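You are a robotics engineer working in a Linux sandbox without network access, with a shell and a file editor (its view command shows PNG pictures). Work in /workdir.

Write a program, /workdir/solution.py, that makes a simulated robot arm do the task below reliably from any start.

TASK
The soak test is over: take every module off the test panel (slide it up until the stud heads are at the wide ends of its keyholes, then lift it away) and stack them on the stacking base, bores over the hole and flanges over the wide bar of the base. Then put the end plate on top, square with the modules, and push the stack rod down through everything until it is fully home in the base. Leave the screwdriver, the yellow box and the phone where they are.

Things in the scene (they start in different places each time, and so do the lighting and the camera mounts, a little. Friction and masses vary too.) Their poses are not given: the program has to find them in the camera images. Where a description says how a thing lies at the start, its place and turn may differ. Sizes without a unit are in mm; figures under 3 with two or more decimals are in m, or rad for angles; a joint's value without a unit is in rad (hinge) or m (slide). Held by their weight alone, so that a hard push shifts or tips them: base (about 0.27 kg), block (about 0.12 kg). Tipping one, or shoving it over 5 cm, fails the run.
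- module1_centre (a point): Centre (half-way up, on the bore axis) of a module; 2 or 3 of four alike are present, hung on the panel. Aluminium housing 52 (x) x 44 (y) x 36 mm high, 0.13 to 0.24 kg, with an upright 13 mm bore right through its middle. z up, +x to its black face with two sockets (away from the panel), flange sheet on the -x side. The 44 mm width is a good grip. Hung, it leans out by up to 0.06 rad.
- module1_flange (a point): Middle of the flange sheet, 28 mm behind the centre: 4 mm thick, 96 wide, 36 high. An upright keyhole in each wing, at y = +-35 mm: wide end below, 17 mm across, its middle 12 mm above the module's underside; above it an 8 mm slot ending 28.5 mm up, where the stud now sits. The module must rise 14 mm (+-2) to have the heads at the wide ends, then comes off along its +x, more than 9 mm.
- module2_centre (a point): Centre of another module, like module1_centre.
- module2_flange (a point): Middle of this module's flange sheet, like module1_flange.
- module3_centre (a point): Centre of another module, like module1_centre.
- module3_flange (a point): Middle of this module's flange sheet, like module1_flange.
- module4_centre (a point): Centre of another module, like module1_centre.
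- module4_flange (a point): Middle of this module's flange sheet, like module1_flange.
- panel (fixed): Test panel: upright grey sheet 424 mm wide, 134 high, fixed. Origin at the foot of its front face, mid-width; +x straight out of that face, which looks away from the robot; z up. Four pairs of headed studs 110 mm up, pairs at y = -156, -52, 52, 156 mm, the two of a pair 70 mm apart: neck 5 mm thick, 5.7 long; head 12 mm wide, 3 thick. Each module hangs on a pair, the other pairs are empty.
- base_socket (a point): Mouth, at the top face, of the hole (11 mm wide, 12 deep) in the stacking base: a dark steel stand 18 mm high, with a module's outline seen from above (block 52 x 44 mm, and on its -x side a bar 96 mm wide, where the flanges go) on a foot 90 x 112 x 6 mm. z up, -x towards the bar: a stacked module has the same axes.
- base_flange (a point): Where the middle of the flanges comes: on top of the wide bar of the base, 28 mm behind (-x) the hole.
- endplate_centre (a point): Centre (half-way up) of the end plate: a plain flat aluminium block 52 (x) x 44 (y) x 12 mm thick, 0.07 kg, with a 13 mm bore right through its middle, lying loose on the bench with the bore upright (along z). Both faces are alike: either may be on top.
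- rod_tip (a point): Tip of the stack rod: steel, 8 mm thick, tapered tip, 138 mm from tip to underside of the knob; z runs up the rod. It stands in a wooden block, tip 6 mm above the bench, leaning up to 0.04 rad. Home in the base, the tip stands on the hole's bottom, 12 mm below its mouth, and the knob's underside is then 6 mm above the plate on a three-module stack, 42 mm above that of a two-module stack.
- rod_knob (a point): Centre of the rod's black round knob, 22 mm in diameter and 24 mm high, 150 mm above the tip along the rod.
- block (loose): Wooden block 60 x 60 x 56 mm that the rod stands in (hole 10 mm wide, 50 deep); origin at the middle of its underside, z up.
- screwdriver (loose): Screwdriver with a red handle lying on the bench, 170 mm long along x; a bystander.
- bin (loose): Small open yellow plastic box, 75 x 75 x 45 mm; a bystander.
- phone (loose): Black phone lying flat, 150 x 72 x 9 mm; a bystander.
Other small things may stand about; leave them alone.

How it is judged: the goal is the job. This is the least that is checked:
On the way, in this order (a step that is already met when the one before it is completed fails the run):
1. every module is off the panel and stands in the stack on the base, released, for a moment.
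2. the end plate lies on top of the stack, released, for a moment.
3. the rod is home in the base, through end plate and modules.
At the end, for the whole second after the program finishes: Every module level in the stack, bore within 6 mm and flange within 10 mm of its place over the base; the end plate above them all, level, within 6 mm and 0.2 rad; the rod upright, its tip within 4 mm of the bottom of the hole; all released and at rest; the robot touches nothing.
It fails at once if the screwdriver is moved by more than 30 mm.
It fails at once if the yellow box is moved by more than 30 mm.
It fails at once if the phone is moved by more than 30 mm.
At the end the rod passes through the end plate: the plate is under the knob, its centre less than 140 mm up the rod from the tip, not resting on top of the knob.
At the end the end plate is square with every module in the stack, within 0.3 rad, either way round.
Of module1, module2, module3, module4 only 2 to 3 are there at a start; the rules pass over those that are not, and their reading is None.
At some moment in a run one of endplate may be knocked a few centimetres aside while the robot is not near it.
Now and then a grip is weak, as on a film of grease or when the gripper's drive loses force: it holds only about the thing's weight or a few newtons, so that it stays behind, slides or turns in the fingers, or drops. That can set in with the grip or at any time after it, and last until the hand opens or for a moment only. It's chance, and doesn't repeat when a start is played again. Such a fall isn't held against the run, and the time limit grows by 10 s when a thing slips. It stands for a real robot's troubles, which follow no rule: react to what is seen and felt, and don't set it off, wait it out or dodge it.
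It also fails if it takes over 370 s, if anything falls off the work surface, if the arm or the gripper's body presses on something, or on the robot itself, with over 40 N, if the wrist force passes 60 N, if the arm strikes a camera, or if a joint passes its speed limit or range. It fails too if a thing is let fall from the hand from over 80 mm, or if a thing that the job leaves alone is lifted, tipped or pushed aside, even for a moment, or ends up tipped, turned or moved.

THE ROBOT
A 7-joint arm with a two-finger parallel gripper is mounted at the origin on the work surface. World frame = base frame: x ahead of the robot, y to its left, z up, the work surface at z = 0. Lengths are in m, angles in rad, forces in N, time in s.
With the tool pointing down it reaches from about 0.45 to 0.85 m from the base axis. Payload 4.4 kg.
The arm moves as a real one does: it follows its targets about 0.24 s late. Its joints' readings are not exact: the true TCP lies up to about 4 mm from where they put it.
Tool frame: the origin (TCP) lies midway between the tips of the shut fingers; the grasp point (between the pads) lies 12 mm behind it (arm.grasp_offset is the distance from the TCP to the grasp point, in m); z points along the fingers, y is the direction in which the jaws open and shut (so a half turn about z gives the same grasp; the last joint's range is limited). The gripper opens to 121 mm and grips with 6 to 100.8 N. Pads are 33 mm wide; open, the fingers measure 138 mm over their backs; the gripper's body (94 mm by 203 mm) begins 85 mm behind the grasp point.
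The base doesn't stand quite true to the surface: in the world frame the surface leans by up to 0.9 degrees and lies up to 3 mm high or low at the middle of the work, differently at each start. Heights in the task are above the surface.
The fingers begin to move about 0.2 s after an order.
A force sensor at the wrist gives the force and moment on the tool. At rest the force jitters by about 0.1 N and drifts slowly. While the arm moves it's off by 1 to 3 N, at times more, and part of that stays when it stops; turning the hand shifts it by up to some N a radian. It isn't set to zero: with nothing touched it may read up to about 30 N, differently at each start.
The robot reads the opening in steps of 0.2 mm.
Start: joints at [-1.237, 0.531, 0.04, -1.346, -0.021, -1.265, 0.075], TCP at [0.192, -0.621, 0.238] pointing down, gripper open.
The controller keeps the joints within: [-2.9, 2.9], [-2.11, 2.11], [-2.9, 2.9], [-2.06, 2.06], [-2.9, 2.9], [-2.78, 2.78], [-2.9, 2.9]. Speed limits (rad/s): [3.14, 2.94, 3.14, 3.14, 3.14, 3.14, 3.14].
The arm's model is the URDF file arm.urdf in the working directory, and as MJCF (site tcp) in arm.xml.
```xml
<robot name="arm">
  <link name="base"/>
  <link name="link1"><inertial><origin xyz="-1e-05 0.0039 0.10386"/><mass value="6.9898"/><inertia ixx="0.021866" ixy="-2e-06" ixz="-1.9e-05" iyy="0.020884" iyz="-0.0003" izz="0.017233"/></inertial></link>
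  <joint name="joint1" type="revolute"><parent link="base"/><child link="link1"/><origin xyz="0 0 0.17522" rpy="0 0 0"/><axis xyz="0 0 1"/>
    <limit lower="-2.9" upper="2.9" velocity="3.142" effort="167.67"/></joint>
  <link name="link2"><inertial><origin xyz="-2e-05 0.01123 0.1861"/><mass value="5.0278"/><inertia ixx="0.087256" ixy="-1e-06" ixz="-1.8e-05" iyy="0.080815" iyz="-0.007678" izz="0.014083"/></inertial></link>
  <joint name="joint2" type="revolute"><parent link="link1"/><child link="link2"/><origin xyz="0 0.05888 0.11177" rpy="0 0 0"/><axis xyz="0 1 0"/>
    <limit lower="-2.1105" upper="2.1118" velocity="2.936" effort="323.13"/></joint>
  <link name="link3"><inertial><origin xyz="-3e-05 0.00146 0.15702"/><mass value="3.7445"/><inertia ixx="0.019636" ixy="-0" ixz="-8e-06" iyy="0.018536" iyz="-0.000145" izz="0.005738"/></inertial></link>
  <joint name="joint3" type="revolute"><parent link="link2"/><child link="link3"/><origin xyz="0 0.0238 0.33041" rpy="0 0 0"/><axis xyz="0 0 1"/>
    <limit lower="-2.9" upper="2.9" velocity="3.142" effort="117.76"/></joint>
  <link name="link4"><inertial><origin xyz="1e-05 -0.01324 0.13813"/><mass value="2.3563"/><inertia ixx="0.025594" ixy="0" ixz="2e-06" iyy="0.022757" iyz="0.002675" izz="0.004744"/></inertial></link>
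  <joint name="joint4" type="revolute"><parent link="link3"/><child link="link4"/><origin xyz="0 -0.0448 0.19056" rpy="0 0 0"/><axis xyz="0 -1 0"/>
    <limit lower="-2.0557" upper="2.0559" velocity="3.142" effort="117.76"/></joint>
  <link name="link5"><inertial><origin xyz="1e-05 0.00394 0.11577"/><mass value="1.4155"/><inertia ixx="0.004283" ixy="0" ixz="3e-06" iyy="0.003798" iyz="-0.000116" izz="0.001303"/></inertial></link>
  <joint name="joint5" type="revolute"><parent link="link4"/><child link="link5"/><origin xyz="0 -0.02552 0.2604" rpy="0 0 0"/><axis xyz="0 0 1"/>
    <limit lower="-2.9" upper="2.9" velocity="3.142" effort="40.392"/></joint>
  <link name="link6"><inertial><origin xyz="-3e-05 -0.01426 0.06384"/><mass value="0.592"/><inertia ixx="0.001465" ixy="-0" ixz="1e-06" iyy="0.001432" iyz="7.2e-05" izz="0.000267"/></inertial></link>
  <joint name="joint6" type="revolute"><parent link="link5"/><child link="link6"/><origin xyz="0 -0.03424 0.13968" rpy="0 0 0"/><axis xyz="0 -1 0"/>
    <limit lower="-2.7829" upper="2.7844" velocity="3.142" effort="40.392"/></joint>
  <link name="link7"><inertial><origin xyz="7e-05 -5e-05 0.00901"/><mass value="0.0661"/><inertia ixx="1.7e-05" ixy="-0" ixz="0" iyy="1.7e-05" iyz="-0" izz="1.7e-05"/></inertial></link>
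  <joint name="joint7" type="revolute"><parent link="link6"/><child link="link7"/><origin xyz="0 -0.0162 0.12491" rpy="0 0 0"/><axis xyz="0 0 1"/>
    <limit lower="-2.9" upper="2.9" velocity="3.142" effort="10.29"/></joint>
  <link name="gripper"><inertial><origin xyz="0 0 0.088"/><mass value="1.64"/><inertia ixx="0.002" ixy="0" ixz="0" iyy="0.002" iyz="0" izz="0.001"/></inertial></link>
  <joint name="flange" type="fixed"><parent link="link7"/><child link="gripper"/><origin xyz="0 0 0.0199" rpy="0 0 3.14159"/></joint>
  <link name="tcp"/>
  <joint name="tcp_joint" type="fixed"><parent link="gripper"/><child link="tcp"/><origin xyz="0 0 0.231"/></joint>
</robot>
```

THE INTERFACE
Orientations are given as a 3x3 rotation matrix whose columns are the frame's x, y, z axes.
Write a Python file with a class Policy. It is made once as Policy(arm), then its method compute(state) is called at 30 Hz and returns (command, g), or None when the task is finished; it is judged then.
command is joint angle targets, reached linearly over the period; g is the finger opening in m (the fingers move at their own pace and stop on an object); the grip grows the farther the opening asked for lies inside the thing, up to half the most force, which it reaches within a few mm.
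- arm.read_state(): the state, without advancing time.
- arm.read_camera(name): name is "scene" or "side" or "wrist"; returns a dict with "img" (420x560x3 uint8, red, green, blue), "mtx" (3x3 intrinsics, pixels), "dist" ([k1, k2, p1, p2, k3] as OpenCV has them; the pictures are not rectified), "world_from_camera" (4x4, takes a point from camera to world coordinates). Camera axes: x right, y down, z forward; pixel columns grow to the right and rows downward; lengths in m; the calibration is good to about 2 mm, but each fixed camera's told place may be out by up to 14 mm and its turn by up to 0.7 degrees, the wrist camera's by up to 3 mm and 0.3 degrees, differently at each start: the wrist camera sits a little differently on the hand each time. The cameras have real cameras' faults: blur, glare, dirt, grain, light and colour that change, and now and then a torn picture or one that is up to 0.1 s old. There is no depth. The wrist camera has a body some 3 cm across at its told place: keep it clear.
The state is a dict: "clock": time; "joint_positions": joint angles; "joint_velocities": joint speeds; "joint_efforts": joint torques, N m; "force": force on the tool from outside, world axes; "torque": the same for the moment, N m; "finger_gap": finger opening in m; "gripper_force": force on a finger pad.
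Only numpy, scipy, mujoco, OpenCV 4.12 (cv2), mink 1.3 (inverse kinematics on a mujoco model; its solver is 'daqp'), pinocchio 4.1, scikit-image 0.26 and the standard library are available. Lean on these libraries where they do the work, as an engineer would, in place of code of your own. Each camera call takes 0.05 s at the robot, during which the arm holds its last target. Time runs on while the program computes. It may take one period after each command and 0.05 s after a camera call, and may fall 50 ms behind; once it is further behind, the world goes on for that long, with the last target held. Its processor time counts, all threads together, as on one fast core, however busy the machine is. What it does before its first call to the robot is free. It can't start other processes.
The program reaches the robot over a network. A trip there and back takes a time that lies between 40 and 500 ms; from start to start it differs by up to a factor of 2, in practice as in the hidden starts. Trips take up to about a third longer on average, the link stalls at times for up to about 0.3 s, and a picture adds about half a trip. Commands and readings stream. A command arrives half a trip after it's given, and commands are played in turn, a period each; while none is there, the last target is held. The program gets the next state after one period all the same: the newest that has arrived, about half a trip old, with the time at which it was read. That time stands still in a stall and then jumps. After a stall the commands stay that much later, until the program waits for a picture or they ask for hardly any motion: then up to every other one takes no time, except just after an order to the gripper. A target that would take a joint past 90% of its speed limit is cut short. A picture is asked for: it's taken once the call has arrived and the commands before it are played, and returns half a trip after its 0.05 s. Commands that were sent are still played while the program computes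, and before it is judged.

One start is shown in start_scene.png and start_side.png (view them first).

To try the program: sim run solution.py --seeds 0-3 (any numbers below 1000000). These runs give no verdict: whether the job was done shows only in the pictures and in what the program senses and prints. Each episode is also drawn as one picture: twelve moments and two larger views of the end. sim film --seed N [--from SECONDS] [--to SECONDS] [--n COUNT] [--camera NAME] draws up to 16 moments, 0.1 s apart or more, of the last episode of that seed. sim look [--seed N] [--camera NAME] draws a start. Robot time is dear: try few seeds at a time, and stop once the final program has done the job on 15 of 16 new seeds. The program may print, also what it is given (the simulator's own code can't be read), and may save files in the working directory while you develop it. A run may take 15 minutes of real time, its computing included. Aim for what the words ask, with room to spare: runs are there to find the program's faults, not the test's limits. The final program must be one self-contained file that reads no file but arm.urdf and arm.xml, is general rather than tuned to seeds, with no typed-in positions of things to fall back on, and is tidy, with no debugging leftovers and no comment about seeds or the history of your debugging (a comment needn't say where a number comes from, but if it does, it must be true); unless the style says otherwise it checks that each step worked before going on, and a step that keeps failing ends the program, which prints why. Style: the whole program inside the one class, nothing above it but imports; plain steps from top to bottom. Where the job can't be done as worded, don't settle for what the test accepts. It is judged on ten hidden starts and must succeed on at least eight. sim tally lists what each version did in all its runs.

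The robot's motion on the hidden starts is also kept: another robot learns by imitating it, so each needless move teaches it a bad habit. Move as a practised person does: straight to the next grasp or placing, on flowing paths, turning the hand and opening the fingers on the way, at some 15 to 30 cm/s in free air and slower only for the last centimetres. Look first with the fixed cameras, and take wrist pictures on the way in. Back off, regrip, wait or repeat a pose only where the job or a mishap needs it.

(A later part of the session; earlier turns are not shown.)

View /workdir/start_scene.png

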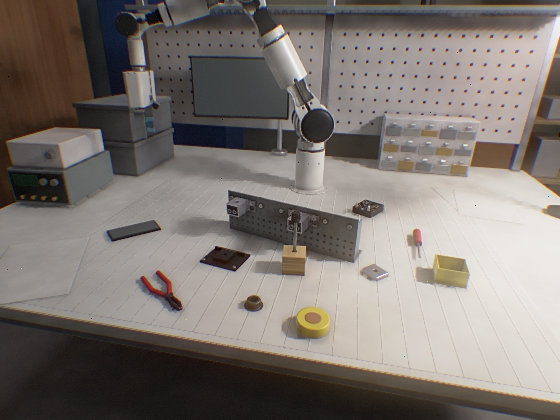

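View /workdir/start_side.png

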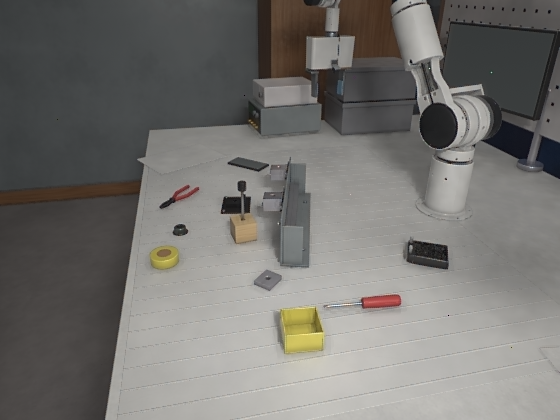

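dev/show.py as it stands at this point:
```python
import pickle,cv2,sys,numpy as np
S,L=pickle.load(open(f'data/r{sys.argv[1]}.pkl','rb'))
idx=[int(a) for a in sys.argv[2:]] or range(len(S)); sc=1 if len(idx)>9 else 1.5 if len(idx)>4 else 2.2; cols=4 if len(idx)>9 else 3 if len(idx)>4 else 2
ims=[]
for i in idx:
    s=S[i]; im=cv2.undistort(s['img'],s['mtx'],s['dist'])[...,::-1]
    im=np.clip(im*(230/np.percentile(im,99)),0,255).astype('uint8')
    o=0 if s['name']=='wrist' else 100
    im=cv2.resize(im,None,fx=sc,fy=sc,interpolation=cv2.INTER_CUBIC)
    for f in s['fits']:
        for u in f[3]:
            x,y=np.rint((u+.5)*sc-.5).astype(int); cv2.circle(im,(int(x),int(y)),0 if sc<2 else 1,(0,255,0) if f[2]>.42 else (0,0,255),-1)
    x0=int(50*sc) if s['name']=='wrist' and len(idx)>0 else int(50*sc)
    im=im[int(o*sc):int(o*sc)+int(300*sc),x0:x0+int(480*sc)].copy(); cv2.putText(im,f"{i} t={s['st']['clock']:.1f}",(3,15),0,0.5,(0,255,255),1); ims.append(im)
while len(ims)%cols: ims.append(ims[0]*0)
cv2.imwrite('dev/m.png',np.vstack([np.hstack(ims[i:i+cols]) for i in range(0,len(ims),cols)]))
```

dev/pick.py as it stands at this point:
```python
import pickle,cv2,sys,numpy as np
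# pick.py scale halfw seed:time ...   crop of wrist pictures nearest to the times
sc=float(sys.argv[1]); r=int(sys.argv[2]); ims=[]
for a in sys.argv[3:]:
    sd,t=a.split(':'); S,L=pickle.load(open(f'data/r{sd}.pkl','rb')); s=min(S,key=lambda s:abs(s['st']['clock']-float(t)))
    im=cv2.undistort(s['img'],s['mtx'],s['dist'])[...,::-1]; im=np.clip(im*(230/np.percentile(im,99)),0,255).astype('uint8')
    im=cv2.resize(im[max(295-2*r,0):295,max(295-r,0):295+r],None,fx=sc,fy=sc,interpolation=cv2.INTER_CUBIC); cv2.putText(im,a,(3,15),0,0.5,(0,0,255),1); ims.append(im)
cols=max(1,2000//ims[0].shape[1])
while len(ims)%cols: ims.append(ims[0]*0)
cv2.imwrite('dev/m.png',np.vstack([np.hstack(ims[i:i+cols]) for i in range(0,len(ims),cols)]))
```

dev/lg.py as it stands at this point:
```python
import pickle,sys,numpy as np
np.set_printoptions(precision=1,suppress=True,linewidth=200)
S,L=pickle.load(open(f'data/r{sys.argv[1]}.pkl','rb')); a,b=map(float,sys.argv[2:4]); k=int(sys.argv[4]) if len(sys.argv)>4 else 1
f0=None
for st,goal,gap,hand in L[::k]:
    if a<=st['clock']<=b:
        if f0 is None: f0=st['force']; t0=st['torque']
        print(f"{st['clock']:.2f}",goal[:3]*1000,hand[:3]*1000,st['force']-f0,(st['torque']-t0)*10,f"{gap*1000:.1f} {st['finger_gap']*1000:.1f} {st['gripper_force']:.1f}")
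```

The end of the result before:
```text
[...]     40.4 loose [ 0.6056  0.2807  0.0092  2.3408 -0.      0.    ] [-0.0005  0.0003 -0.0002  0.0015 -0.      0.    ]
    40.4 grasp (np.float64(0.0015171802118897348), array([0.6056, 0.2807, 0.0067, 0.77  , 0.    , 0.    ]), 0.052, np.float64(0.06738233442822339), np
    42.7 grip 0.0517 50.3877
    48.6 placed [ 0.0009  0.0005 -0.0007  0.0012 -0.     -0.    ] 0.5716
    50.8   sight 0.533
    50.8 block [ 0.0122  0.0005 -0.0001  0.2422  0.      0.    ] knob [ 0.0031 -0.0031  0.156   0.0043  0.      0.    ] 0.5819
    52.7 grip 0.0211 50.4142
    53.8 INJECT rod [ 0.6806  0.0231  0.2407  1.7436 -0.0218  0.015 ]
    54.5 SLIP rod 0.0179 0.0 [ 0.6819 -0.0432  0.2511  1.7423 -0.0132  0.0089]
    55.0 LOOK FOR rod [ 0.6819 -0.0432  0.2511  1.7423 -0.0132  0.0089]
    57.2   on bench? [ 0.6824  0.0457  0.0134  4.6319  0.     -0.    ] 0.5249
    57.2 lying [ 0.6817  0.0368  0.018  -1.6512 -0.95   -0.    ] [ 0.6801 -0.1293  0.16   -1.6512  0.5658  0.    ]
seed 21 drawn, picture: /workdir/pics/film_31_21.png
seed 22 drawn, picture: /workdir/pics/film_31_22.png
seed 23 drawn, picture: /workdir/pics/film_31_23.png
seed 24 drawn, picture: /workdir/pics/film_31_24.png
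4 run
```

```bash
cd /workdir && grep -E "base|shift|scene" data/r23.txt; python dev/show.py 23 0 2 5 6; cp dev/m.png dev/m2.png; python dev/pick.py 1.1 270 21:4.2 21:24.5 21:26.4 22:61.8 22:70.9 22:89.3; sim film --seed 24 --from 57.5 --to 60.8 --n 6 --camera side
```

View /workdir/dev/m2.png

View /workdir/dev/m.png

View /workdir/pics/film_31_24.png

```text
    0.0 scene [ 0.5162  0.0456 -0.0011  0.2106 -0.     -0.    ] 0.8236 [ 0.655 -0.01   0.018  0.6    0.     0.   ] 0.6539 [ 0.642 -0.258  0.     0.     0.     0.   ] 0.427
    4.3 shift [ 0.0086 -0.0099  0.0007  0.0262  0.     -0.    ] base [-0.0012 -0.0025  0.0117 -0.2502  0.     -0.    ] 0.3874
    15.1 base [ 0.0063 -0.0048  0.0063 -0.2217 -0.      0.    ] 0.2969
    15.1 base [ 0.0063 -0.0051  0.0059 -0.2167 -0.      0.    ] 0.3064
    15.1 base [ 0.0063 -0.005   0.0061 -0.2172 -0.      0.    ] 0.2998
    15.1 base [ 0.0063 -0.0052  0.0057 -0.2167 -0.      0.    ] 0.3099
    15.1 base [ 0.0062 -0.0051  0.0058 -0.2169 -0.      0.    ] 0.317
    15.1 base [ 0.0063 -0.0051  0.0057 -0.2169 -0.      0.    ] 0.2998
    Stopped: the wrist camera does not show the base
picture: /workdir/pics/part_7_24.png
```

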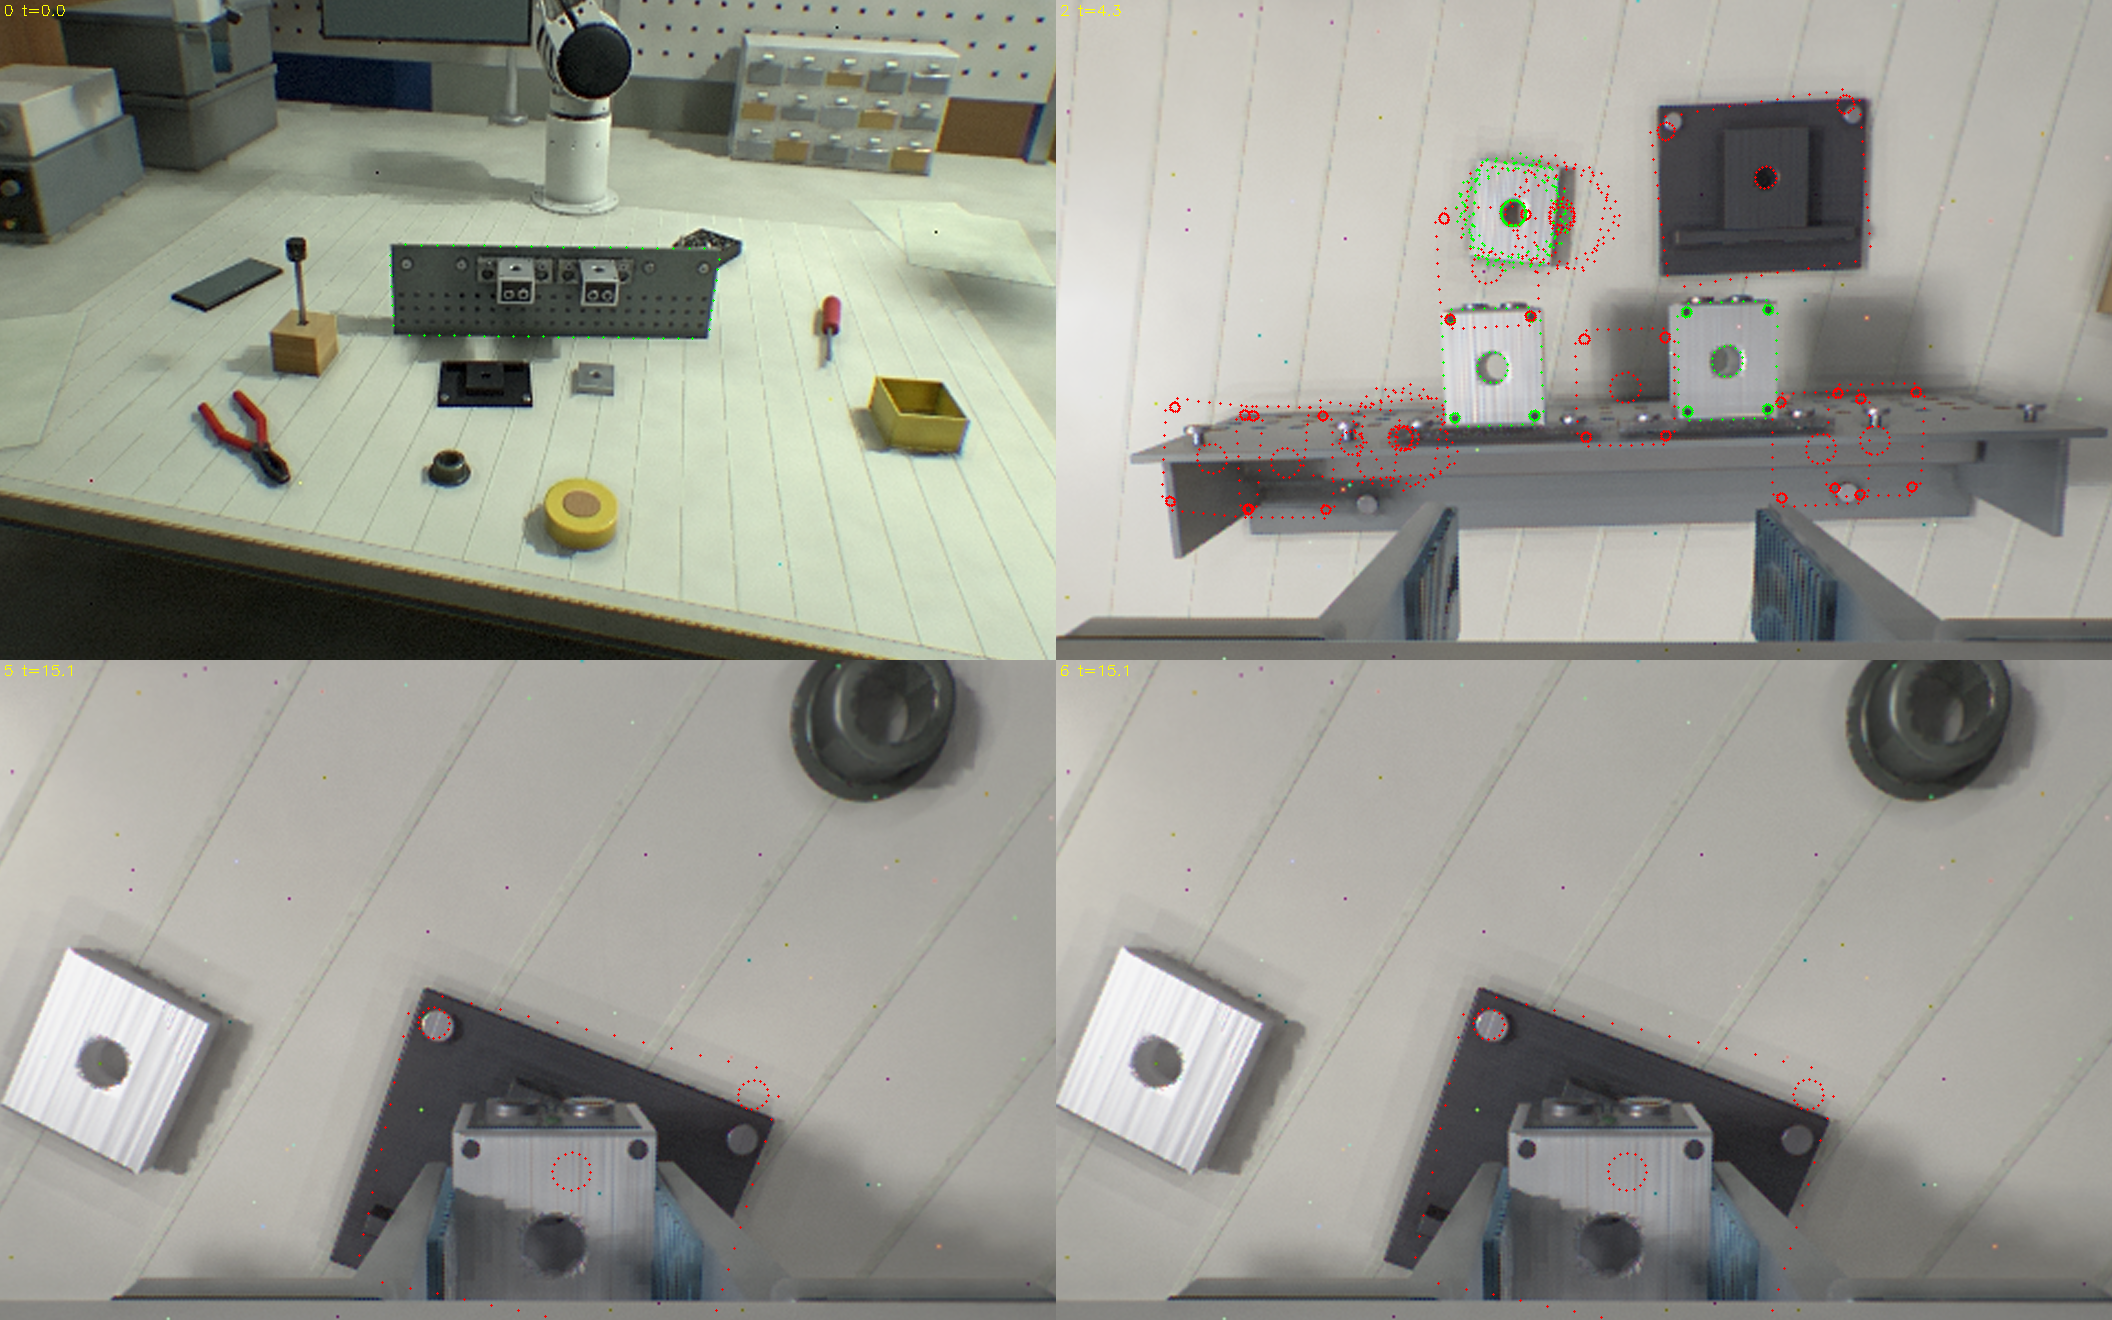

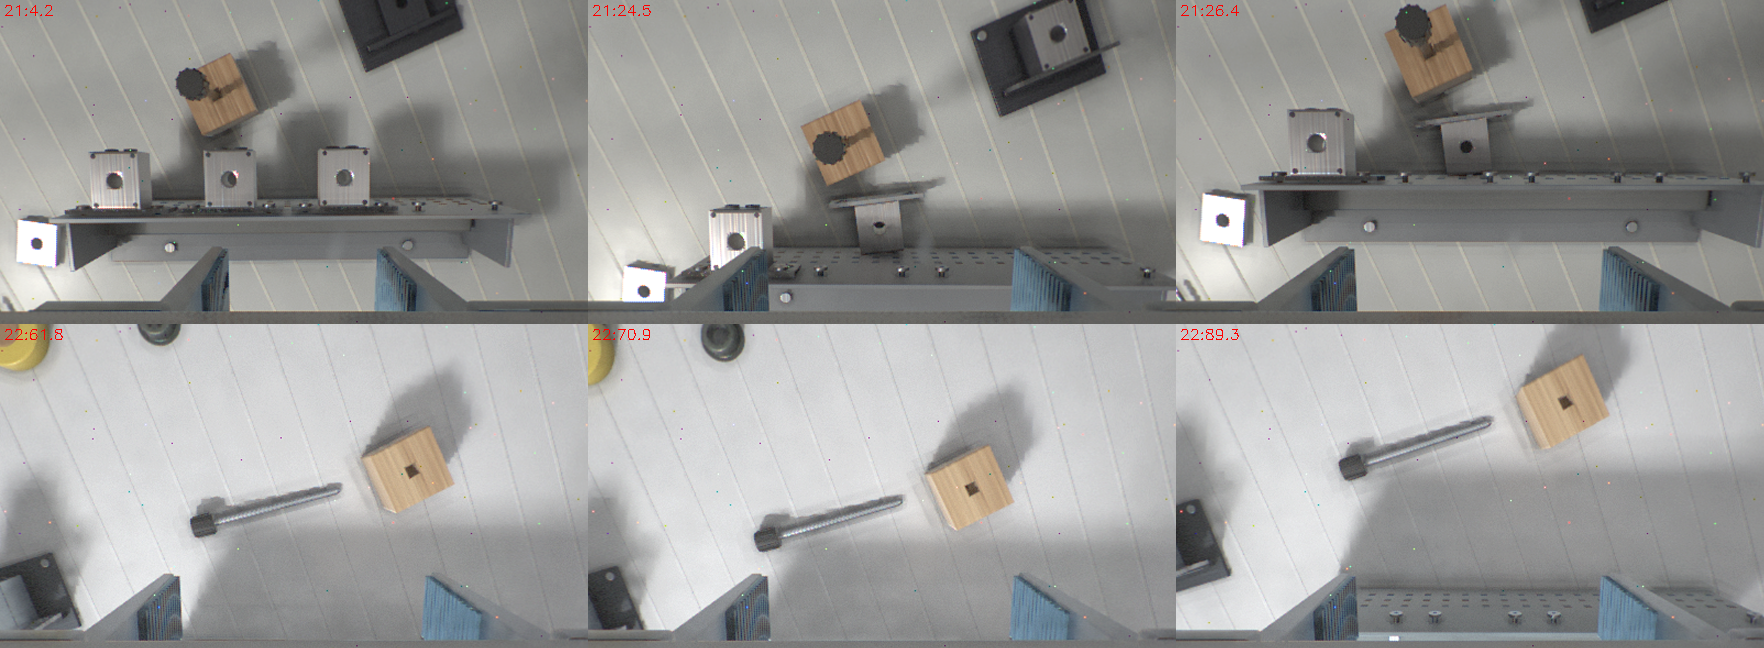

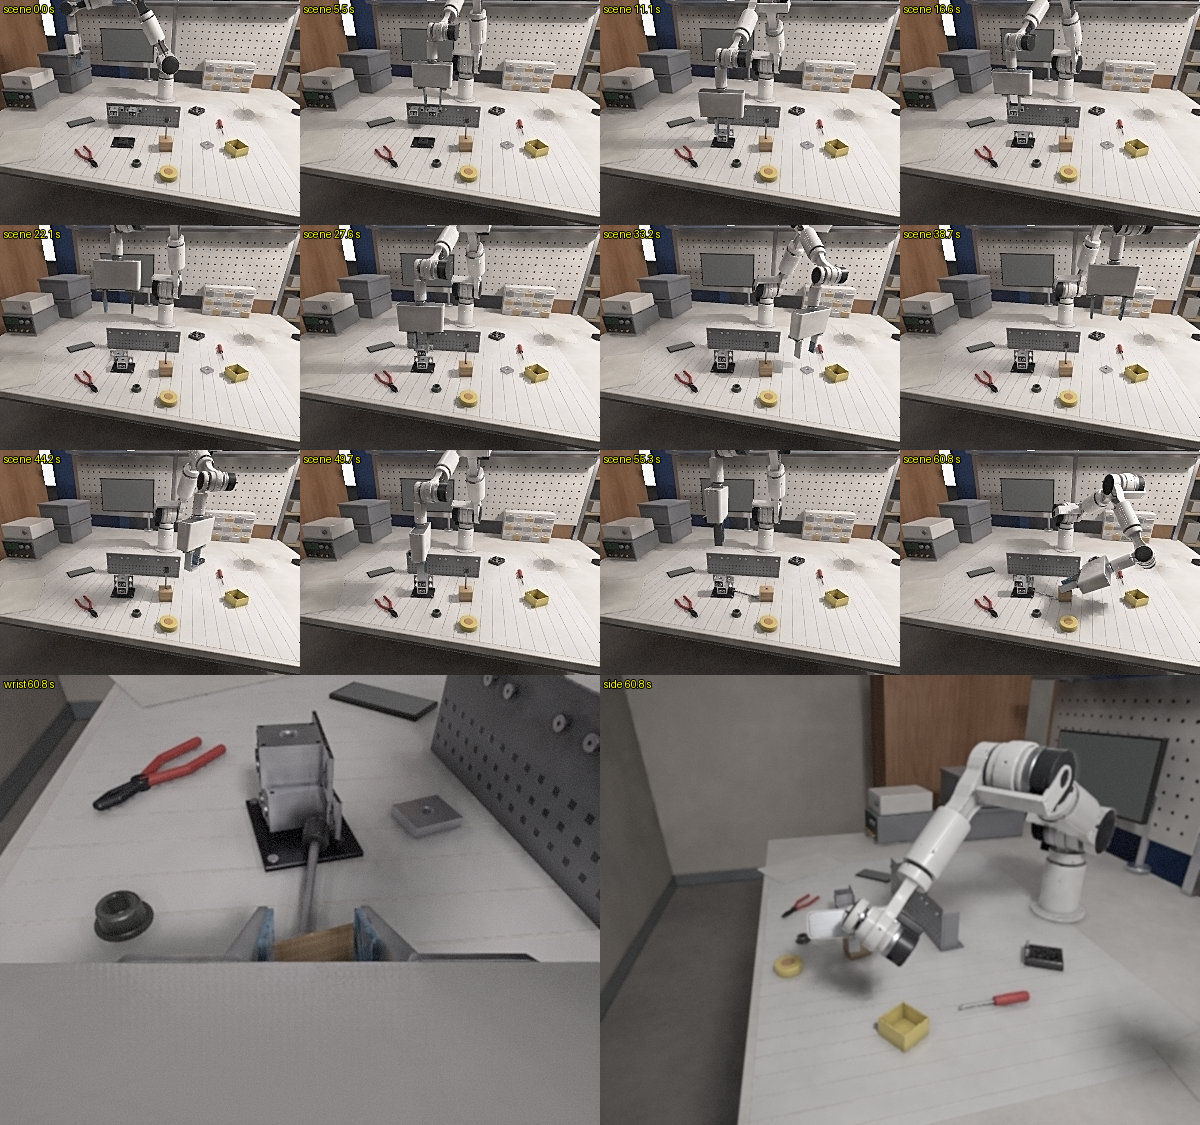

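```bash
cd /workdir && python dev/lg.py 22 102.6 104.2 4 | cut -c1-120; python dev/lg.py 22 105.6 109 3 | cut -c1-120; grep -E "touch|base \[" data/r22.txt; sim film --seed 22 --from 102 --to 111.6 --n 4 --camera side
```

```text
102.62 [611.8 240.3 182.4] [611.8 240.2 189. ] [0. 0. 0.] [0. 0. 0.] 2.0 2.2 0.0
102.76 [611.8 240.3 181. ] [611.8 240.2 186.7] [-0.3 -0.6  0. ] [ 0.1 -0.1 -0.1] 2.0 2.0 0.0
102.88 [611.8 240.3 179.9] [611.8 240.3 185.2] [-0.2 -0.5  0.1] [ 0.  -0.2 -0.1] 2.0 2.0 0.0
103.02 [611.8 240.3 178.4] [611.8 240.3 183.6] [ 0.1 -0.2  0.5] [-0.1 -0.2 -0.1] 2.0 2.0 0.0
103.16 [611.8 240.3 176.9] [611.8 240.3 182.1] [-0.3 -0.3  0.2] [-0.1 -0.1 -0.1] 2.0 2.0 0.0
103.28 [611.8 240.3 175.5] [611.8 240.3 180.8] [ 0.1 -0.5  0.1] [ 0.  -0.1 -0.1] 2.0 2.0 0.0
103.42 [611.8 240.3 174. ] [611.8 240.3 179.5] [ 0.1 -0.5  0.4] [-0.1 -0.2 -0.1] 2.0 2.0 0.0
103.55 [611.8 240.3 172.6] [611.8 240.3 178. ] [ 0.1 -0.5  0.7] [-0.1  0.1 -0.1] 2.0 2.0 0.0
103.68 [611.8 240.3 171.4] [612.1 240.3 176.9] [-0.5 -0.   6. ] [-0.   1.4 -0.2] 2.0 2.0 2.8
103.83 [611.8 240.3 178.8] [612.7 240.4 176.4] [-0.5 -0.3 11.6] [-0.2  2.5 -0.3] 38.0 2.0 5.6
103.95 [611.8 240.3 192. ] [612.6 240.4 174.8] [-0.2 -0.1  0.4] [ 0.  -0.2 -0.1] 38.0 2.0 0.0
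104.09 [611.8 240.3 199.4] [612. 240. 173.] [ 0.1 -0.4  4.6] [ 0.  -0.2 -0.3] 38.0 2.0 2.2
105.65 [611.8 240.3 156.7] [611.8 240.2 168.1] [0. 0. 0.] [0. 0. 0.] 16.0 38.0 0.0
105.76 [611.8 240.3 156.7] [611.8 240.2 162.9] [ 0.7 -0.7 -0.8] [-0.  -0.1  0.1] 16.0 38.0 0.0
105.86 [611.8 240.3 156.7] [611.6 240.2 159.4] [ 0.1 -1.1 -0.5] [ 0.1  0.  -0. ] 16.0 38.0 0.0
105.95 [611.8 240.3 156.7] [611.7 240.2 157.9] [-0.1 -0.6 -0.6] [-0.   0.5 -0. ] 16.0 32.3 0.0
106.05 [611.8 240.3 157. ] [611.9 240.3 157.4] [ 0.1 -0.9  0.2] [-0.1  0.5 -0.1] 16.0 20.9 50.4
106.15 [611.8 240.3 162.9] [611.9 240.4 157.2] [ 0.1 -0.8  0.9] [ 0.1  0.9 -0.2] 16.0 20.9 50.4
106.26 [611.8 240.3 170.3] [611.9 240.3 157.1] [-0.  -0.8  1.5] [-0.1  1.1 -0.3] 16.0 20.9 50.4
106.35 [611.8 240.3 175.3] [611.9 240.4 157. ] [ 0.1 -0.7  1.8] [-0.1  1.2 -0.2] 16.0 20.9 50.4
106.45 [611.8 240.3 171.8] [611.9 240.4 157. ] [ 0.  -0.8  1.7] [-0.1  1.2 -0.3] 16.0 20.9 50.4
106.55 [611.8 240.3 167.8] [611.2 240.1 158.1] [ 0.3 -0.2 -1.8] [ 1.   0.1 -0.1] 16.0 20.9 50.4
106.65 [611.8 240.3 163.8] [611.  240.1 163. ] [ 0.   0.1 -1.5] [ 0.7  0.2 -0.1] 16.0 20.9 50.4
106.76 [611.8 240.3 160.7] [611.8 240.5 169.5] [-0.  -0.5 -1.1] [ 0.3  0.2 -0.1] 16.0 20.9 50.4
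106.86 [611.8 240.3 159.7] [612.  240.6 171.4] [ 0.1 -0.7 -1.2] [ 0.1  0.5 -0. ] 16.0 20.9 50.4
106.96 [611.8 240.3 158.6] [612.1 240.6 170.7] [ 0.3 -1.1 -1.1] [ 0.1  0.5 -0. ] 16.0 20.9 50.4
107.05 [611.8 240.3 157.5] [612.1 240.6 167.9] [-0.2 -0.2 -0.5] [-0.   0.1 -0.1] 16.0 20.9 50.4
107.16 [611.8 240.3 156.4] [611.8 240.5 164. ] [ 0.1 -1.2 -1.7] [ 0.1  0.2 -0.1] 16.0 20.9 50.4
107.24 [611.8 240.3 155.3] [611.6 240.4 161.8] [ 0.9 -0.5 -1.6] [-0.1 -0.  -0.1] 16.0 20.9 50.4
107.36 [611.8 240.3 154.5] [611.7 240.4 159.9] [ 0.6 -1.  -1.2] [ 0.  -0.2 -0.1] 16.0 20.9 50.4
107.45 [611.8 240.3 153.4] [611.8 240.4 158.8] [ 0.5 -0.6 -1.5] [ 0.1  0.1 -0.1] 16.0 20.9 50.4
107.56 [611.8 240.3 152.3] [611.8 240.4 157.6] [ 0.5 -0.5 -1.1] [ 0.1  0.1 -0.1] 16.0 20.9 50.4
107.65 [611.8 240.3 151.3] [611.9 240.5 156.8] [-0.2 -0.8  3.7] [-0.1  1.8 -0.2] 16.0 20.9 50.4
107.76 [611.8 240.3 150.4] [611.6 240.4 155.6] [-1.2 -0.9 -1.1] [ 0.4  3.3 -0.2] 16.0 20.9 50.4
107.85 [611.8 240.3 149.3] [611.4 240.3 154.2] [-0.  -0.5 -1.3] [ 0.4  2.8 -0.2] 16.0 20.9 50.4
107.96 [611.8 240.3 148.2] [611.5 240.3 153. ] [-0.6 -0.9 -1.4] [ 0.4  3.2 -0.2] 16.0 20.9 50.4
108.05 [611.8 240.3 147.1] [611.5 240.4 152.1] [-0.7 -0.7 -1.4] [ 0.4  3.8 -0.2] 16.0 20.9 50.4
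108.14 [611.8 240.3 146. ] [611.6 240.4 151.3] [-0.7 -1.  -1.4] [ 0.5  4.2 -0.1] 16.0 20.9 50.4
108.26 [611.8 240.3 144.9] [611.6 240.4 150.2] [-0.6 -0.5 -1.4] [ 0.2  4.5 -0. ] 16.0 20.9 50.4
108.36 [611.8 240.3 143.9] [611.8 240.4 149.4] [-1.1 -0.7  6.1] [ 0.1  6.5 -0.2] 16.0 20.9 50.4
108.46 [611.8 240.3 149.4] [612.2 240.7 149.3] [-2.1 -1.  10.6] [-0.1  9.9 -0.2] 50.0 20.9 50.4
108.56 [611.8 240.3 149.4] [612.6 240.8 149. ] [-2.9 -0.7 16.5] [-0.5 12.7 -0.2] 50.0 20.9 50.4
108.65 [611.8 240.3 149.4] [613.  240.9 148.9] [-3.3 -0.9 21.5] [-0.7 15.5 -0.2] 50.0 20.9 50.5
108.75 [611.8 240.3 149.4] [613.1 241.  148.8] [-3.8 -0.8 22.4] [-0.6 16.2 -0.1] 50.0 20.9 50.5
108.86 [611.8 240.3 149.4] [612.7 240.8 148.9] [-2.7 -1.  14.6] [-0.4 10.8 -0.2] 50.0 21.3 22.3
108.94 [611.8 240.3 151.5] [612.6 240.8 148.7] [-0.1 -0.9 -1. ] [ 0.   0.4 -0.1] 50.0 30.0 0.0
    3.5 shift [ 0.0057 -0.0093 -0.0004 -0.0299  0.     -0.    ] base [-0.0091 -0.0064 -0.001  -0.0037  0.      0.    ] 0.3152
    11.3 base [ 0.0011 -0.0005 -0.0007 -0.0476 -0.     -0.    ] 0.5589
    13.1 touch True 0.0001
    32.3 base [ 0.0012 -0.0005 -0.0002  0.0035  0.     -0.    ] 0.4971
    34.4 touch True -0.0009
    50.3 base [ 0.0003 -0.0005  0.0007  0.     -0.     -0.    ] 0.5775
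    52.1 touch True 0.0005
picture: /workdir/pics/part_8_22.png
```

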